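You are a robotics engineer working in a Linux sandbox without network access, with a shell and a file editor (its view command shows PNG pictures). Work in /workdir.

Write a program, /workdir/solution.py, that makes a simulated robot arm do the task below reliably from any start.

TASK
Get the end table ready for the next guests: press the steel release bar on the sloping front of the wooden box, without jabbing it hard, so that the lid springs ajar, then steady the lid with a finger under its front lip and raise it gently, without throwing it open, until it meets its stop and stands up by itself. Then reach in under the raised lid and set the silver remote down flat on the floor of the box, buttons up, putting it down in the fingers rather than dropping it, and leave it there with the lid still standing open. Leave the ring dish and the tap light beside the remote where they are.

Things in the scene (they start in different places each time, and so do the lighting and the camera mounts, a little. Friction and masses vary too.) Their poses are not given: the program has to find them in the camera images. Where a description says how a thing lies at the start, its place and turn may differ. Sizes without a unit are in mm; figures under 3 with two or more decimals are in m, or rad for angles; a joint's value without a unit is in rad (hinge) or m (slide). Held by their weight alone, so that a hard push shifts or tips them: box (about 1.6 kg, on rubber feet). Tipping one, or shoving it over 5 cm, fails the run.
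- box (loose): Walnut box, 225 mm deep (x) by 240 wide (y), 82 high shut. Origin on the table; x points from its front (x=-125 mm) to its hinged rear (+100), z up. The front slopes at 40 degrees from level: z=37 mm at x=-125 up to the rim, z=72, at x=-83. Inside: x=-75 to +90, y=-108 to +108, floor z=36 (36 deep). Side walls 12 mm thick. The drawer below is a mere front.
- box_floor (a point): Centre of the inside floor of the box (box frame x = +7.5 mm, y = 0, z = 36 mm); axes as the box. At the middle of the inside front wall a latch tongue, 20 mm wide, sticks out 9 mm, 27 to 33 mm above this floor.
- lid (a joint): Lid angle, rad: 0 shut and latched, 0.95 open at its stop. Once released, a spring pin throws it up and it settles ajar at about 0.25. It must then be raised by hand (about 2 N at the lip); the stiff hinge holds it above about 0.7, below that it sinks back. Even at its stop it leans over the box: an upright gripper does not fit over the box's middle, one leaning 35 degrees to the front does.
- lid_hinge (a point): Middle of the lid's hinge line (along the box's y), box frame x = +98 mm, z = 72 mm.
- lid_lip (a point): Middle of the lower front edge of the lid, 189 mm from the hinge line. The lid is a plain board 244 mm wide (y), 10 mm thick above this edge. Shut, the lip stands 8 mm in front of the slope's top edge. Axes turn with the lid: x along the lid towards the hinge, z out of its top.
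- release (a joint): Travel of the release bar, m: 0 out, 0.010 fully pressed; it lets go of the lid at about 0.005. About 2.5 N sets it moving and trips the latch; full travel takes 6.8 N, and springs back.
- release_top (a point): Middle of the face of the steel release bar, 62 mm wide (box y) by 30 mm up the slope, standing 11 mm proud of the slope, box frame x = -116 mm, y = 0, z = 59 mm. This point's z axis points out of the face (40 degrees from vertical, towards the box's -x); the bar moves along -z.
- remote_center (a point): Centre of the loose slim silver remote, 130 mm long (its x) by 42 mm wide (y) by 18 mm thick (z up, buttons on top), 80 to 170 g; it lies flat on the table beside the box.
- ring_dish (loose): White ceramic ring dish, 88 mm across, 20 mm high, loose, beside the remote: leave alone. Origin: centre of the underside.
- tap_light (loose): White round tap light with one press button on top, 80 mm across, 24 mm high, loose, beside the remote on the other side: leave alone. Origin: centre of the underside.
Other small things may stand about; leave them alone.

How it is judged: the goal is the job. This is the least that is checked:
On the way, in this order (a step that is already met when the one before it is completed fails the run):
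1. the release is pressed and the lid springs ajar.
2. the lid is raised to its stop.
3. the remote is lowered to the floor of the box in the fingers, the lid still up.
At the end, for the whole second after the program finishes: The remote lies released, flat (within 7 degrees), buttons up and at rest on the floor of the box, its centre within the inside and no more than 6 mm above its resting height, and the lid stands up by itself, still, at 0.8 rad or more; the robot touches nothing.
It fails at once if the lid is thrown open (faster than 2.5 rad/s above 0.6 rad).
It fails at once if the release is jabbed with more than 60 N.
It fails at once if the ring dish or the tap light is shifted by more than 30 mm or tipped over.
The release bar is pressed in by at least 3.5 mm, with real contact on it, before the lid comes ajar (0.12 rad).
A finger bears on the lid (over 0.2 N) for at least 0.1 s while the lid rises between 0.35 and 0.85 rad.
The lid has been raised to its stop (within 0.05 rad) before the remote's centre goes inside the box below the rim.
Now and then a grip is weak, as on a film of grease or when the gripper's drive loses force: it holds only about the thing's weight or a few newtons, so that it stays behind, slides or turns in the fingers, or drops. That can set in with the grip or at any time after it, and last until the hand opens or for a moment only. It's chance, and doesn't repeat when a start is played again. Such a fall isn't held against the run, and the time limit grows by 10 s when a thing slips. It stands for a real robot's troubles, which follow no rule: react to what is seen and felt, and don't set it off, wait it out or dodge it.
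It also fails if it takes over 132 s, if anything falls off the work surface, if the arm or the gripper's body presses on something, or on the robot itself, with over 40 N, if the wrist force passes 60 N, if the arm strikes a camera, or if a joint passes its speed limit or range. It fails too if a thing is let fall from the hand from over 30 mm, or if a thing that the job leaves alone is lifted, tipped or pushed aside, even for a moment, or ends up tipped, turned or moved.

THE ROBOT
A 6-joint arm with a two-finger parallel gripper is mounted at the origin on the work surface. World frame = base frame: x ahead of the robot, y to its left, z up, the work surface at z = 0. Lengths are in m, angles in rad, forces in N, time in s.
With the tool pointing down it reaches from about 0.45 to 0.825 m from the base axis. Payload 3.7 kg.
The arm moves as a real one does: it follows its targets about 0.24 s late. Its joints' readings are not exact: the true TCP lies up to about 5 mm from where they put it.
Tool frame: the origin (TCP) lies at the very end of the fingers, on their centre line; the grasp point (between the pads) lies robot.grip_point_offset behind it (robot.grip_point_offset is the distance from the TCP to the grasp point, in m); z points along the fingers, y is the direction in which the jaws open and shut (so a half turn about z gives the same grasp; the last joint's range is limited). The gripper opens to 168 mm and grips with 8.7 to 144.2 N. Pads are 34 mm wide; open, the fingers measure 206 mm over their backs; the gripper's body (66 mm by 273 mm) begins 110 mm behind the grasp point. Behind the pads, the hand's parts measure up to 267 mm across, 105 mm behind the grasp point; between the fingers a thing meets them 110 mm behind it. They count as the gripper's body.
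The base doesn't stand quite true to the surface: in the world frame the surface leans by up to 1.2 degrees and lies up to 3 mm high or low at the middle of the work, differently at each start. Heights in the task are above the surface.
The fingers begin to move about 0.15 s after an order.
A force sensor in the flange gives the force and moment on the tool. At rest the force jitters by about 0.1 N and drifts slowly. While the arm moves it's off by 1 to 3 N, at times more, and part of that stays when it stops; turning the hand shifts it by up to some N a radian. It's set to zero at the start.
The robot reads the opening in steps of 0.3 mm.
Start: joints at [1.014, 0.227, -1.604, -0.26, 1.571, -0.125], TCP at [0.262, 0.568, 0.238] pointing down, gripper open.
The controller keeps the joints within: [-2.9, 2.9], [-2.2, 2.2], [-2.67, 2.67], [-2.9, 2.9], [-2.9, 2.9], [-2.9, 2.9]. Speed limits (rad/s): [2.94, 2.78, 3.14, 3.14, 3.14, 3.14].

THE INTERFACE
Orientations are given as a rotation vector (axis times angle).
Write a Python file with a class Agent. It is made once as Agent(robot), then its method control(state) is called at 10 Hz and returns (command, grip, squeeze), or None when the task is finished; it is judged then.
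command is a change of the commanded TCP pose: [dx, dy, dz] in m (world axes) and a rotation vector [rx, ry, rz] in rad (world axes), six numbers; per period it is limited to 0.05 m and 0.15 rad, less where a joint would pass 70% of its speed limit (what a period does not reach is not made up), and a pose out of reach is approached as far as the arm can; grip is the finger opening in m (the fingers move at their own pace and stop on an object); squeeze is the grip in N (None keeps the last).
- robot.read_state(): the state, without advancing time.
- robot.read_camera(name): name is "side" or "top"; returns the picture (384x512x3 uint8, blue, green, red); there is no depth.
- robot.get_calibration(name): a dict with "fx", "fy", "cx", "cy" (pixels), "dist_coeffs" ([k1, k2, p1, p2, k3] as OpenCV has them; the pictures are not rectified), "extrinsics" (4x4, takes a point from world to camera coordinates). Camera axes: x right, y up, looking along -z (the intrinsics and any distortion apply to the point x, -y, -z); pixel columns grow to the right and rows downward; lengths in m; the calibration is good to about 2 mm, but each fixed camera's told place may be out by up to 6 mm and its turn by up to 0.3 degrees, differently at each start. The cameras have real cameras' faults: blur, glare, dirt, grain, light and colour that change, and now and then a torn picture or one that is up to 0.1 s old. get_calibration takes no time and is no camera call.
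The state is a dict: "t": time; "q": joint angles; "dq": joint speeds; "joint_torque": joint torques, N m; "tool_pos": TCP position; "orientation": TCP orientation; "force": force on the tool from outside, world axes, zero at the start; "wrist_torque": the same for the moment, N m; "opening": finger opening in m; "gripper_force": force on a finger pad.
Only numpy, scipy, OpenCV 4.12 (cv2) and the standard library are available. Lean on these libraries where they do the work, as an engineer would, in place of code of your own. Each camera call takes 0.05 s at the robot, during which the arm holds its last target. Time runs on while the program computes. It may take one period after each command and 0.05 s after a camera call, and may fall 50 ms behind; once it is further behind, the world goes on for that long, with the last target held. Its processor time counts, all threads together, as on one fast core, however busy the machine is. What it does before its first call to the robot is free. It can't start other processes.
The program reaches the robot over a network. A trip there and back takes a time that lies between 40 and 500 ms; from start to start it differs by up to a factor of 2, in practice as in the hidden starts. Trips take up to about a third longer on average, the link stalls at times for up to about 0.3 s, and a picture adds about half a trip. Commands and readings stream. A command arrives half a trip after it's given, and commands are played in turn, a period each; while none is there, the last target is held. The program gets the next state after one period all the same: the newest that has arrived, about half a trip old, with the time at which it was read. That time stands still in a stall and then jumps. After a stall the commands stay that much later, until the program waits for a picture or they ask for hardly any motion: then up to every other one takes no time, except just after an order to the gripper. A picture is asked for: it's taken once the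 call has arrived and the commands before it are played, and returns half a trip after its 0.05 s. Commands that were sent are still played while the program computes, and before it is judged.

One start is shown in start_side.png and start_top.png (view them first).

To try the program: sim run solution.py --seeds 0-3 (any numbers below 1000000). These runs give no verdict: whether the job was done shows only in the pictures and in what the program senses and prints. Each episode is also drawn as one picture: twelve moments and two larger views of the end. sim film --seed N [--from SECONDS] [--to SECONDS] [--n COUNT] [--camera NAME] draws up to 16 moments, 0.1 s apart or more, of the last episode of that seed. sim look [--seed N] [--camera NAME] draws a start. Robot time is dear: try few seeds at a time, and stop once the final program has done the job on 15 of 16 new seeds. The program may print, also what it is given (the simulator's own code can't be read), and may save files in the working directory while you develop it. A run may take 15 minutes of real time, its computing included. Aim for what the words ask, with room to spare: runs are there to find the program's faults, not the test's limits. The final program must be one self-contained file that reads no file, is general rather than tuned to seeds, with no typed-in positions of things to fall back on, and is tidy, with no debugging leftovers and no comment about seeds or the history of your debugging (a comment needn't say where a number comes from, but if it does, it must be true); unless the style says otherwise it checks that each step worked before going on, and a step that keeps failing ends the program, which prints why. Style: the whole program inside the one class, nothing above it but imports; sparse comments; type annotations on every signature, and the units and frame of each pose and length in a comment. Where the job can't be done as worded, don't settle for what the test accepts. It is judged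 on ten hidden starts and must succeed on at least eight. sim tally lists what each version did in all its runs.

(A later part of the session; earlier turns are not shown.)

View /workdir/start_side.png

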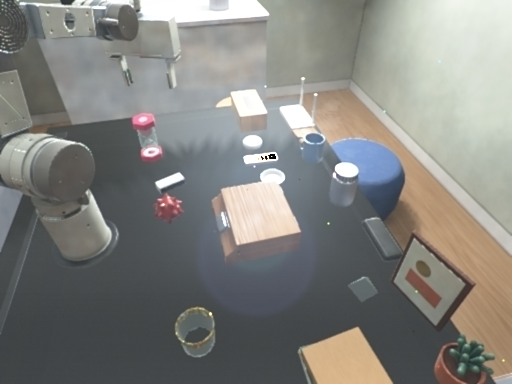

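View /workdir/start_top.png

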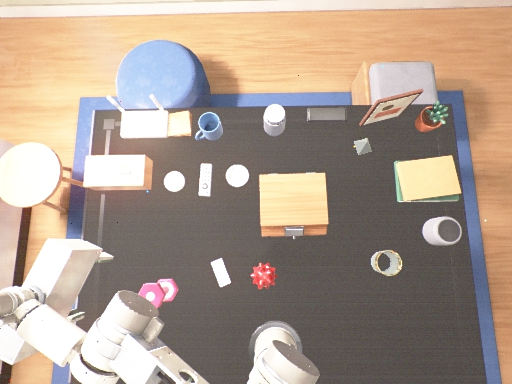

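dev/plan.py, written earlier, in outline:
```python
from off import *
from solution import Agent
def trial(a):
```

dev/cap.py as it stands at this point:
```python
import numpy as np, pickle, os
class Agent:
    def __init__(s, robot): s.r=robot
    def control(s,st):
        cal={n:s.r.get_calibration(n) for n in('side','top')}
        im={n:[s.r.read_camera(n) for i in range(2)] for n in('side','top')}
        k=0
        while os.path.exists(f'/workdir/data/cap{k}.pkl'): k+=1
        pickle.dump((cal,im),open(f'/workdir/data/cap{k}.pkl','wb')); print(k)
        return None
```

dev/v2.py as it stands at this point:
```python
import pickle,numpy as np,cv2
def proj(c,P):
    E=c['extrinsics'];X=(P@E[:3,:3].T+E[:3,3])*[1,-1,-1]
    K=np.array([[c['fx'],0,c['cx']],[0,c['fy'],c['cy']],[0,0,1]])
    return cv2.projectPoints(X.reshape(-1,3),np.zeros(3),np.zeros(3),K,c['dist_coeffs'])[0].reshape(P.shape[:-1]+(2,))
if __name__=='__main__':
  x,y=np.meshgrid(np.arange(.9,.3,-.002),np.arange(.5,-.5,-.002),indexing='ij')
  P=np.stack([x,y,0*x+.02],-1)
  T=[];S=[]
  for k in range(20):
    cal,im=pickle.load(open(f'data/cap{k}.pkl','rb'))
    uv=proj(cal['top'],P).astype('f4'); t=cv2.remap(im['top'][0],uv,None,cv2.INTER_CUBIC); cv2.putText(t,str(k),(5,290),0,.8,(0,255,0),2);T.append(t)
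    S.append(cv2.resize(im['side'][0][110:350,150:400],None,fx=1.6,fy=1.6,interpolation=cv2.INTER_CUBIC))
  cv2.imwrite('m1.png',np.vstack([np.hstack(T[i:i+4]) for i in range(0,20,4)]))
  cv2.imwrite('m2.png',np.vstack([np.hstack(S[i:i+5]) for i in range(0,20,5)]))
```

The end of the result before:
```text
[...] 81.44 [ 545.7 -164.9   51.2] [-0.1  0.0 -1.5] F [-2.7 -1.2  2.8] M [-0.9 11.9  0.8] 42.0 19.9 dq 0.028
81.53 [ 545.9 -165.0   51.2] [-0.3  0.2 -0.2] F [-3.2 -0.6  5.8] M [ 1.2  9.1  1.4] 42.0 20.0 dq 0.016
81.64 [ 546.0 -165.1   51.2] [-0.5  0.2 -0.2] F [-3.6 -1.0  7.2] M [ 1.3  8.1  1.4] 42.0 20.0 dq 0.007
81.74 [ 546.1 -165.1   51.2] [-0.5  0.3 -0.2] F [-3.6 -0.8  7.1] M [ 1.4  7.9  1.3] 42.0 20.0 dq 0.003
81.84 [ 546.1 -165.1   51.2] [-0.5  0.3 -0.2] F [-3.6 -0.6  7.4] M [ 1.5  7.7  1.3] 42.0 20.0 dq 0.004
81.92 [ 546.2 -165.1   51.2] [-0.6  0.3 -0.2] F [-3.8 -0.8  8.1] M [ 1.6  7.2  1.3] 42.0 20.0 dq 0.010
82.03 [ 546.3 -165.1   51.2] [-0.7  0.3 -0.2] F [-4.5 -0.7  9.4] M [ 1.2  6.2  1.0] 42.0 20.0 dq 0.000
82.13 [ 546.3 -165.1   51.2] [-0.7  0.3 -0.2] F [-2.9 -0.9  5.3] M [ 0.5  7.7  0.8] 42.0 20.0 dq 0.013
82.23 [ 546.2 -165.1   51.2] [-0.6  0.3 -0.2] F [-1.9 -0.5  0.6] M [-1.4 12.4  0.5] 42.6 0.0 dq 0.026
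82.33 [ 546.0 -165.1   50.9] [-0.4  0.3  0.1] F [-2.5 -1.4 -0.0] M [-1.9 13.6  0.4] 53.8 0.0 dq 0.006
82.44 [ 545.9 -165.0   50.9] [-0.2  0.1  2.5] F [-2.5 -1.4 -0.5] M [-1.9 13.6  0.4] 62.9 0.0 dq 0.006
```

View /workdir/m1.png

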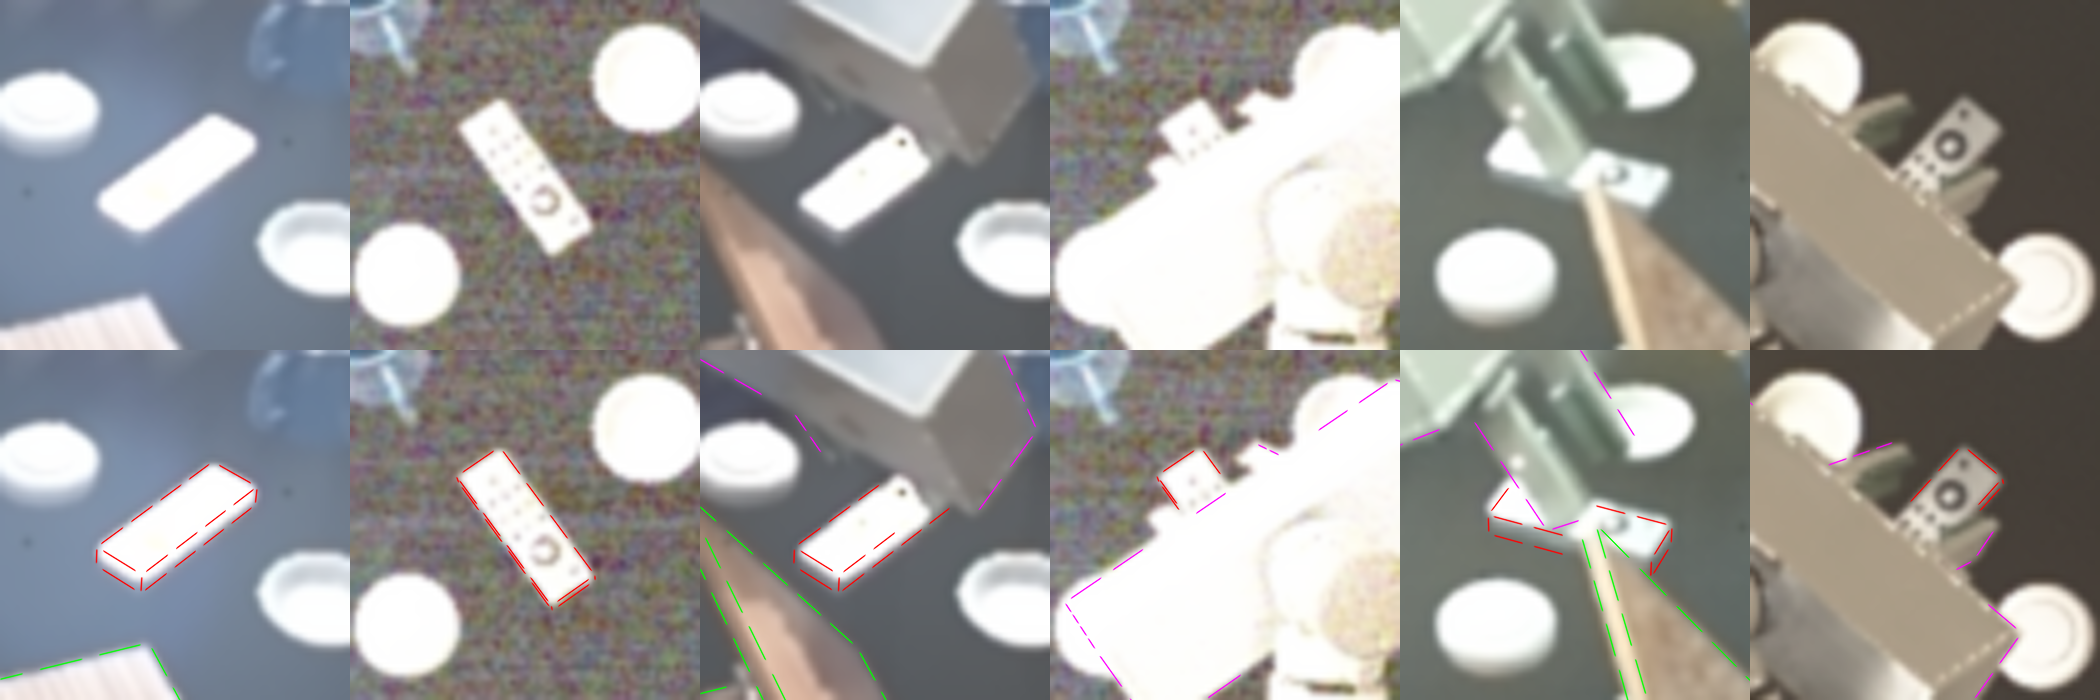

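```bash
cd /workdir; sed -i 's/for i in range(2)/for i in range(1)/; s/k=0/k=20/' dev/cap.py; sim run dev/cap.py --seeds 20-51 | grep -c ran; cat > dev/plan2.py <<'E'
from plan import *
import glob
n=len(glob.glob('data/cap*.pkl')); B=[]
for k in range(n):
    try: a=load(k)
    except Exception as e: print(k,'EXC',e); continue
    b=a.x[a.BOX]; r=a.frames()['remote'][:2,3]; B.append((np.hypot(*b[:2]),np.arctan2(b[1],b[0]),b[2],np.hypot(*r),np.arctan2(r[1],r[0]),np.linalg.norm(r-b[:2])))
    if k>=20:
        s=a.fit(('box','lid','remote'),2)
        print(k,' '.join(f'{p[0]}{v*100:.0f}' for p,v in s.items()),np.round(B[-1],2),*trial(a))
B=np.array(B); print(B.min(0),B.max(0),np.abs(B[:,1]).min())
E
OMP_NUM_THREADS=1 python3 dev/plan2.py; sed -i 's/for k in range(20):/for k in range(20,52):/; s/for i in range(0,20,4)/for i in range(0,32,4)/; /m2.png/d' dev/v2.py; python3 dev/v2.py
```

View /workdir/m1.png

```text
32
20 b77 l75 r63 s62 t85 [ 0.62 -0.46  0.05  0.66  0.41  0.54] True [14. 14. 13. 14. 14. 12. 14.] lift -0.065 0 | pick 35 q6 -1.8 z0.30 0.3s | bay+0.04 dip 22 z0.13 zmin0.07
21 b84 l92 r80 s76 t99 [ 0.56 -0.41  0.01  0.62  0.4   0.47] True [14. 14. 13. 14. 14. 12. 14.] lift -0.065 12 | pick 35 q6 -1.8 z0.30 0.3s | bay+0.04 dip 22 z0.12 zmin0.07
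22 b73 l88 r87 s68 t96 [ 0.55  0.38 -0.15  0.69 -0.27  0.42] True [14. 14. 13. 14. 14.  6.  7.] lift 0.065 -12 | pick 35 q6 1.8 z0.31 0.3s | bay+0.04 dip 30 z0.14 zmin0.09
23 b74 l86 r87 s70 t96 [ 0.54  0.24 -0.17  0.61 -0.27  0.3 ] False [14. 14. 13. 14. -3. 10.  9.] lift 0.065 -12 | pick 35 q6 -2.7 z0.24 0.1s | bay+0.04 dip 22 z0.13 zmin0.07
24 b74 l90 r73 s74 t90 [ 0.58  0.14 -0.05  0.54 -0.42  0.31] True [14. 14. 13. 14. 14.  7.  7.] lift 0.065 -22 | pick 35 q6 -1.6 z0.22 0.2s | bay+0.04 dip 0 z0.10 zmin0.06
25 b79 l81 r77 s71 t88 [ 0.58 -0.5   0.01  0.57  0.46  0.53] True [14. 14. 13. 14. 14. 12. 14.] lift -0.065 0 | pick 35 q6 2.7 z0.31 0.2s | bay+0.04 dip 22 z0.12 zmin0.07
26 b82 l90 r100 s81 t99 [ 0.54 -0.36 -0.07  0.57  0.5   0.47] True [14. 14. 13. 14. 14. 12. 14.] lift -0.065 22 | pick 35 q6 -1.2 z0.30 0.3s | bay-0.04 dip 22 z0.13 zmin0.08
27 b79 l91 r63 s68 t98 [ 0.58  0.23  0.08  0.63 -0.23  0.28] False [14. 14. 13. 14. -1.  7.  7.] lift 0.065 -32 | pick 35 q6 -2.8 z0.25 0.3s | bay+0.04 dip 0 z0.10 zmin-0.02
28 b65 l85 r87 s65 t94 [ 0.57  0.51 -0.18  0.59 -0.52  0.57] True [14. 14. 13. 14. 14. 12. 14.] lift 0.065 -0 | pick 35 q6 -0.8 z0.30 0.1s | bay+0.04 dip 30 z0.13 zmin0.08
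29 b74 l89 r87 s70 t98 [ 0.58  0.56 -0.09  0.5  -0.45  0.53] False [ 14.  14.  13.  14. -15.   1.  14.] lift 0.065 -0 | pick 30 q6 -0.3 z0.22 0.1s | bay-0.04 dip 22 z0.12 zmin0.07
30 b78 l92 r83 s83 t88 [ 0.55  0.51  0.04  0.59 -0.41  0.51] True [14. 14. 13. 14. 14.  9.  9.] lift 0.065 -12 | pick 35 q6 1.7 z0.30 0.4s | bay-0.04 dip 30 z0.13 zmin0.08
31 b96 l92 r87 s86 t99 [ 0.59 -0.46 -0.01  0.52  0.34  0.44] False [14. 14. 13. 14. -6. 12. 14.] lift -0.065 12 | pick 35 q6 -0.5 z0.22 0.3s | bay+0.04 dip 22 z0.12 zmin0.07
32 b78 l90 r70 s69 t96 [ 0.61 -0.36 -0.07  0.65  0.33  0.42] True [14. 14. 13. 14.  7.  7. 14.] lift -0.065 12 | pick 35 q6 0.2 z0.30 0.1s | bay+0.04 dip 0 z0.11 zmin0.08
33 b69 l88 r96 s73 t93 [ 0.61 -0.27 -0.1   0.56  0.38  0.38] True [14. 14. 13. 14. 14. 14. 14.] lift -0.065 22 | pick 35 q6 -1.5 z0.30 0.1s | bay+0.04 dip 0 z0.10 zmin0.05
34 b83 l83 r83 s79 t88 [ 0.53 -0.56  0.18  0.54  0.18  0.39] True [14. 14. 13. 14. 14.  4. 14.] lift -0.065 0 | pick 30 q6 -1.5 z0.30 0.3s | bay-0.04 dip 30 z0.27 zmin0.13
35 b82 l82 r97 s74 t97 [ 0.56  0.33  0.06  0.57 -0.38  0.39] True [14. 14. 13. 14. 14.  7.  8.] lift 0.065 -22 | pick 35 q6 -1.2 z0.30 0.4s | bay+0.04 dip 22 z0.12 zmin0.08
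36 b56 l92 r90 s74 t91 [ 0.55  0.47 -0.04  0.48 -0.23  0.36] False [14. 14. 13. 14.] lift 0.065 -12 | FAIL no grasp of the remote is within reach and clear of the box
37 b77 l78 r87 s77 t82 [ 0.59 -0.55  0.09  0.57  0.32  0.49] True [14. 14. 13. 14.  7.  7. 14.] lift -0.065 0 | pick 30 q6 0.2 z0.30 0.2s | bay+0.04 dip 22 z0.13 zmin0.11
38 b74 l91 r80 s73 t97 [ 0.56  0.21  0.05  0.63 -0.22  0.26] True [14. 14. 13. 14. 14.  7.  7.] lift 0.065 -32 | pick 35 q6 -2.2 z0.31 0.2s | bay+0.04 dip 12 z0.11 zmin0.05
39 b80 l85 r97 s81 t90 [ 0.6  -0.44 -0.08  0.66  0.14  0.36] True [14. 14. 13. 14.  9.  8. 14.] lift -0.065 12 | pick 30 q6 0.1 z0.30 0.1s | bay-0.04 dip 0 z0.10 zmin0.08
40 b71 l85 r97 s67 t97 [ 0.57 -0.4  -0.18  0.56  0.23  0.35] True [14. 14. 13. 14. 14. 13. 14.] lift -0.065 22 | pick 35 q6 -1.7 z0.30 0.1s | bay+0.04 dip 12 z0.12 zmin0.06
41 b75 l89 r87 s71 t100 [ 0.59  0.31  0.13  0.58 -0.28  0.34] True [14. 14. 13. 14.  8.  7.  7.] lift 0.065 -22 | pick 35 q6 0.2 z0.30 0.2s | bay+0.04 dip 0 z0.10 zmin0.07
42 b68 l93 r72 s73 t91 [ 0.58  0.31  0.14  0.59 -0.36  0.38] True [14. 14. 13. 14. 14.  7.  7.] lift 0.065 -22 | pick 35 q6 -1.3 z0.30 0.4s | bay+0.04 dip 0 z0.10 zmin0.07
43 b64 l93 r93 s77 t93 [ 0.55  0.36  0.08  0.57 -0.32  0.37] True [14. 14. 13. 14. 14.  7.  4.] lift 0.065 -32 | pick 35 q6 1.6 z0.30 0.4s | bay+0.04 dip 22 z0.13 zmin0.07
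44 b71 l93 r83 s82 t86 [ 0.55  0.54  0.19  0.59 -0.39  0.52] True [14. 14.  6. 14. 14. 12.  8.] lift 0.065 -22 | pick 35 q6 1.8 z0.30 0.4s | bay+0.04 dip 30 z0.13 zmin0.08
45 b77 l93 r70 s77 t91 [ 0.54  0.31  0.05  0.63 -0.29  0.36] True [14. 14. 13. 14. 14.  7.  2.] lift 0.065 -32 | pick 35 q6 -1.2 z0.30 0.6s | bay+0.04 dip 22 z0.12 zmin0.09
46 b78 l75 r87 s64 t93 [ 0.59  0.57  0.13  0.59 -0.13  0.4 ] True [14. 14. 13. 14.  7.  7. 10.] lift 0.065 -0 | pick 35 q6 0.3 z0.30 0.2s | bay-0.04 dip 22 z0.13 zmin0.09
47 b79 l86 r93 s76 t95 [ 0.54  0.48 -0.16  0.71 -0.14  0.41] True [14. 14. 13. 14. 14. 12. 11.] lift 0.065 -0 | pick 35 q6 0.2 z0.30 0.2s | bay+0.04 dip 30 z0.15 zmin0.10
48 b78 l92 r93 s81 t95 [ 0.57  0.47  0.08  0.54 -0.2   0.36] True [14. 14. 13. 14.  7.  7.  7.] lift 0.065 -12 | pick 35 q6 0.1 z0.30 0.3s | bay-0.04 dip 22 z0.12 zmin0.08
49 b73 l93 r83 s73 t97 [ 0.61  0.42  0.04  0.54 -0.31  0.42] True [14. 14. 13. 14. 14.  7.  7.] lift 0.065 -0 | pick 35 q6 -1.3 z0.30 0.4s | bay+0.04 dip 0 z0.10 zmin0.06
50 b67 l90 r83 s71 t93 [ 0.57  0.44  0.19  0.63 -0.26  0.41] True [14. 14. 13. 14. 14. 11.  9.] lift 0.065 -22 | pick 35 q6 -0.9 z0.30 0.2s | bay+0.04 dip 12 z0.11 zmin0.09
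51 b71 l85 r72 s77 t79 [ 0.63 -0.45 -0.11  0.7   0.12  0.38] True [14. 14. 13. 14. 14. 13. 14.] lift -0.065 0 | pick 35 q6 -1.9 z0.30 0.2s | bay+0.04 dip 12 z0.12 zmin0.06
[ 0.533 -0.561 -0.192  0.484 -0.518  0.265] [0.626 0.626 0.191 0.711 0.525 0.578] 0.1424732330292913
```

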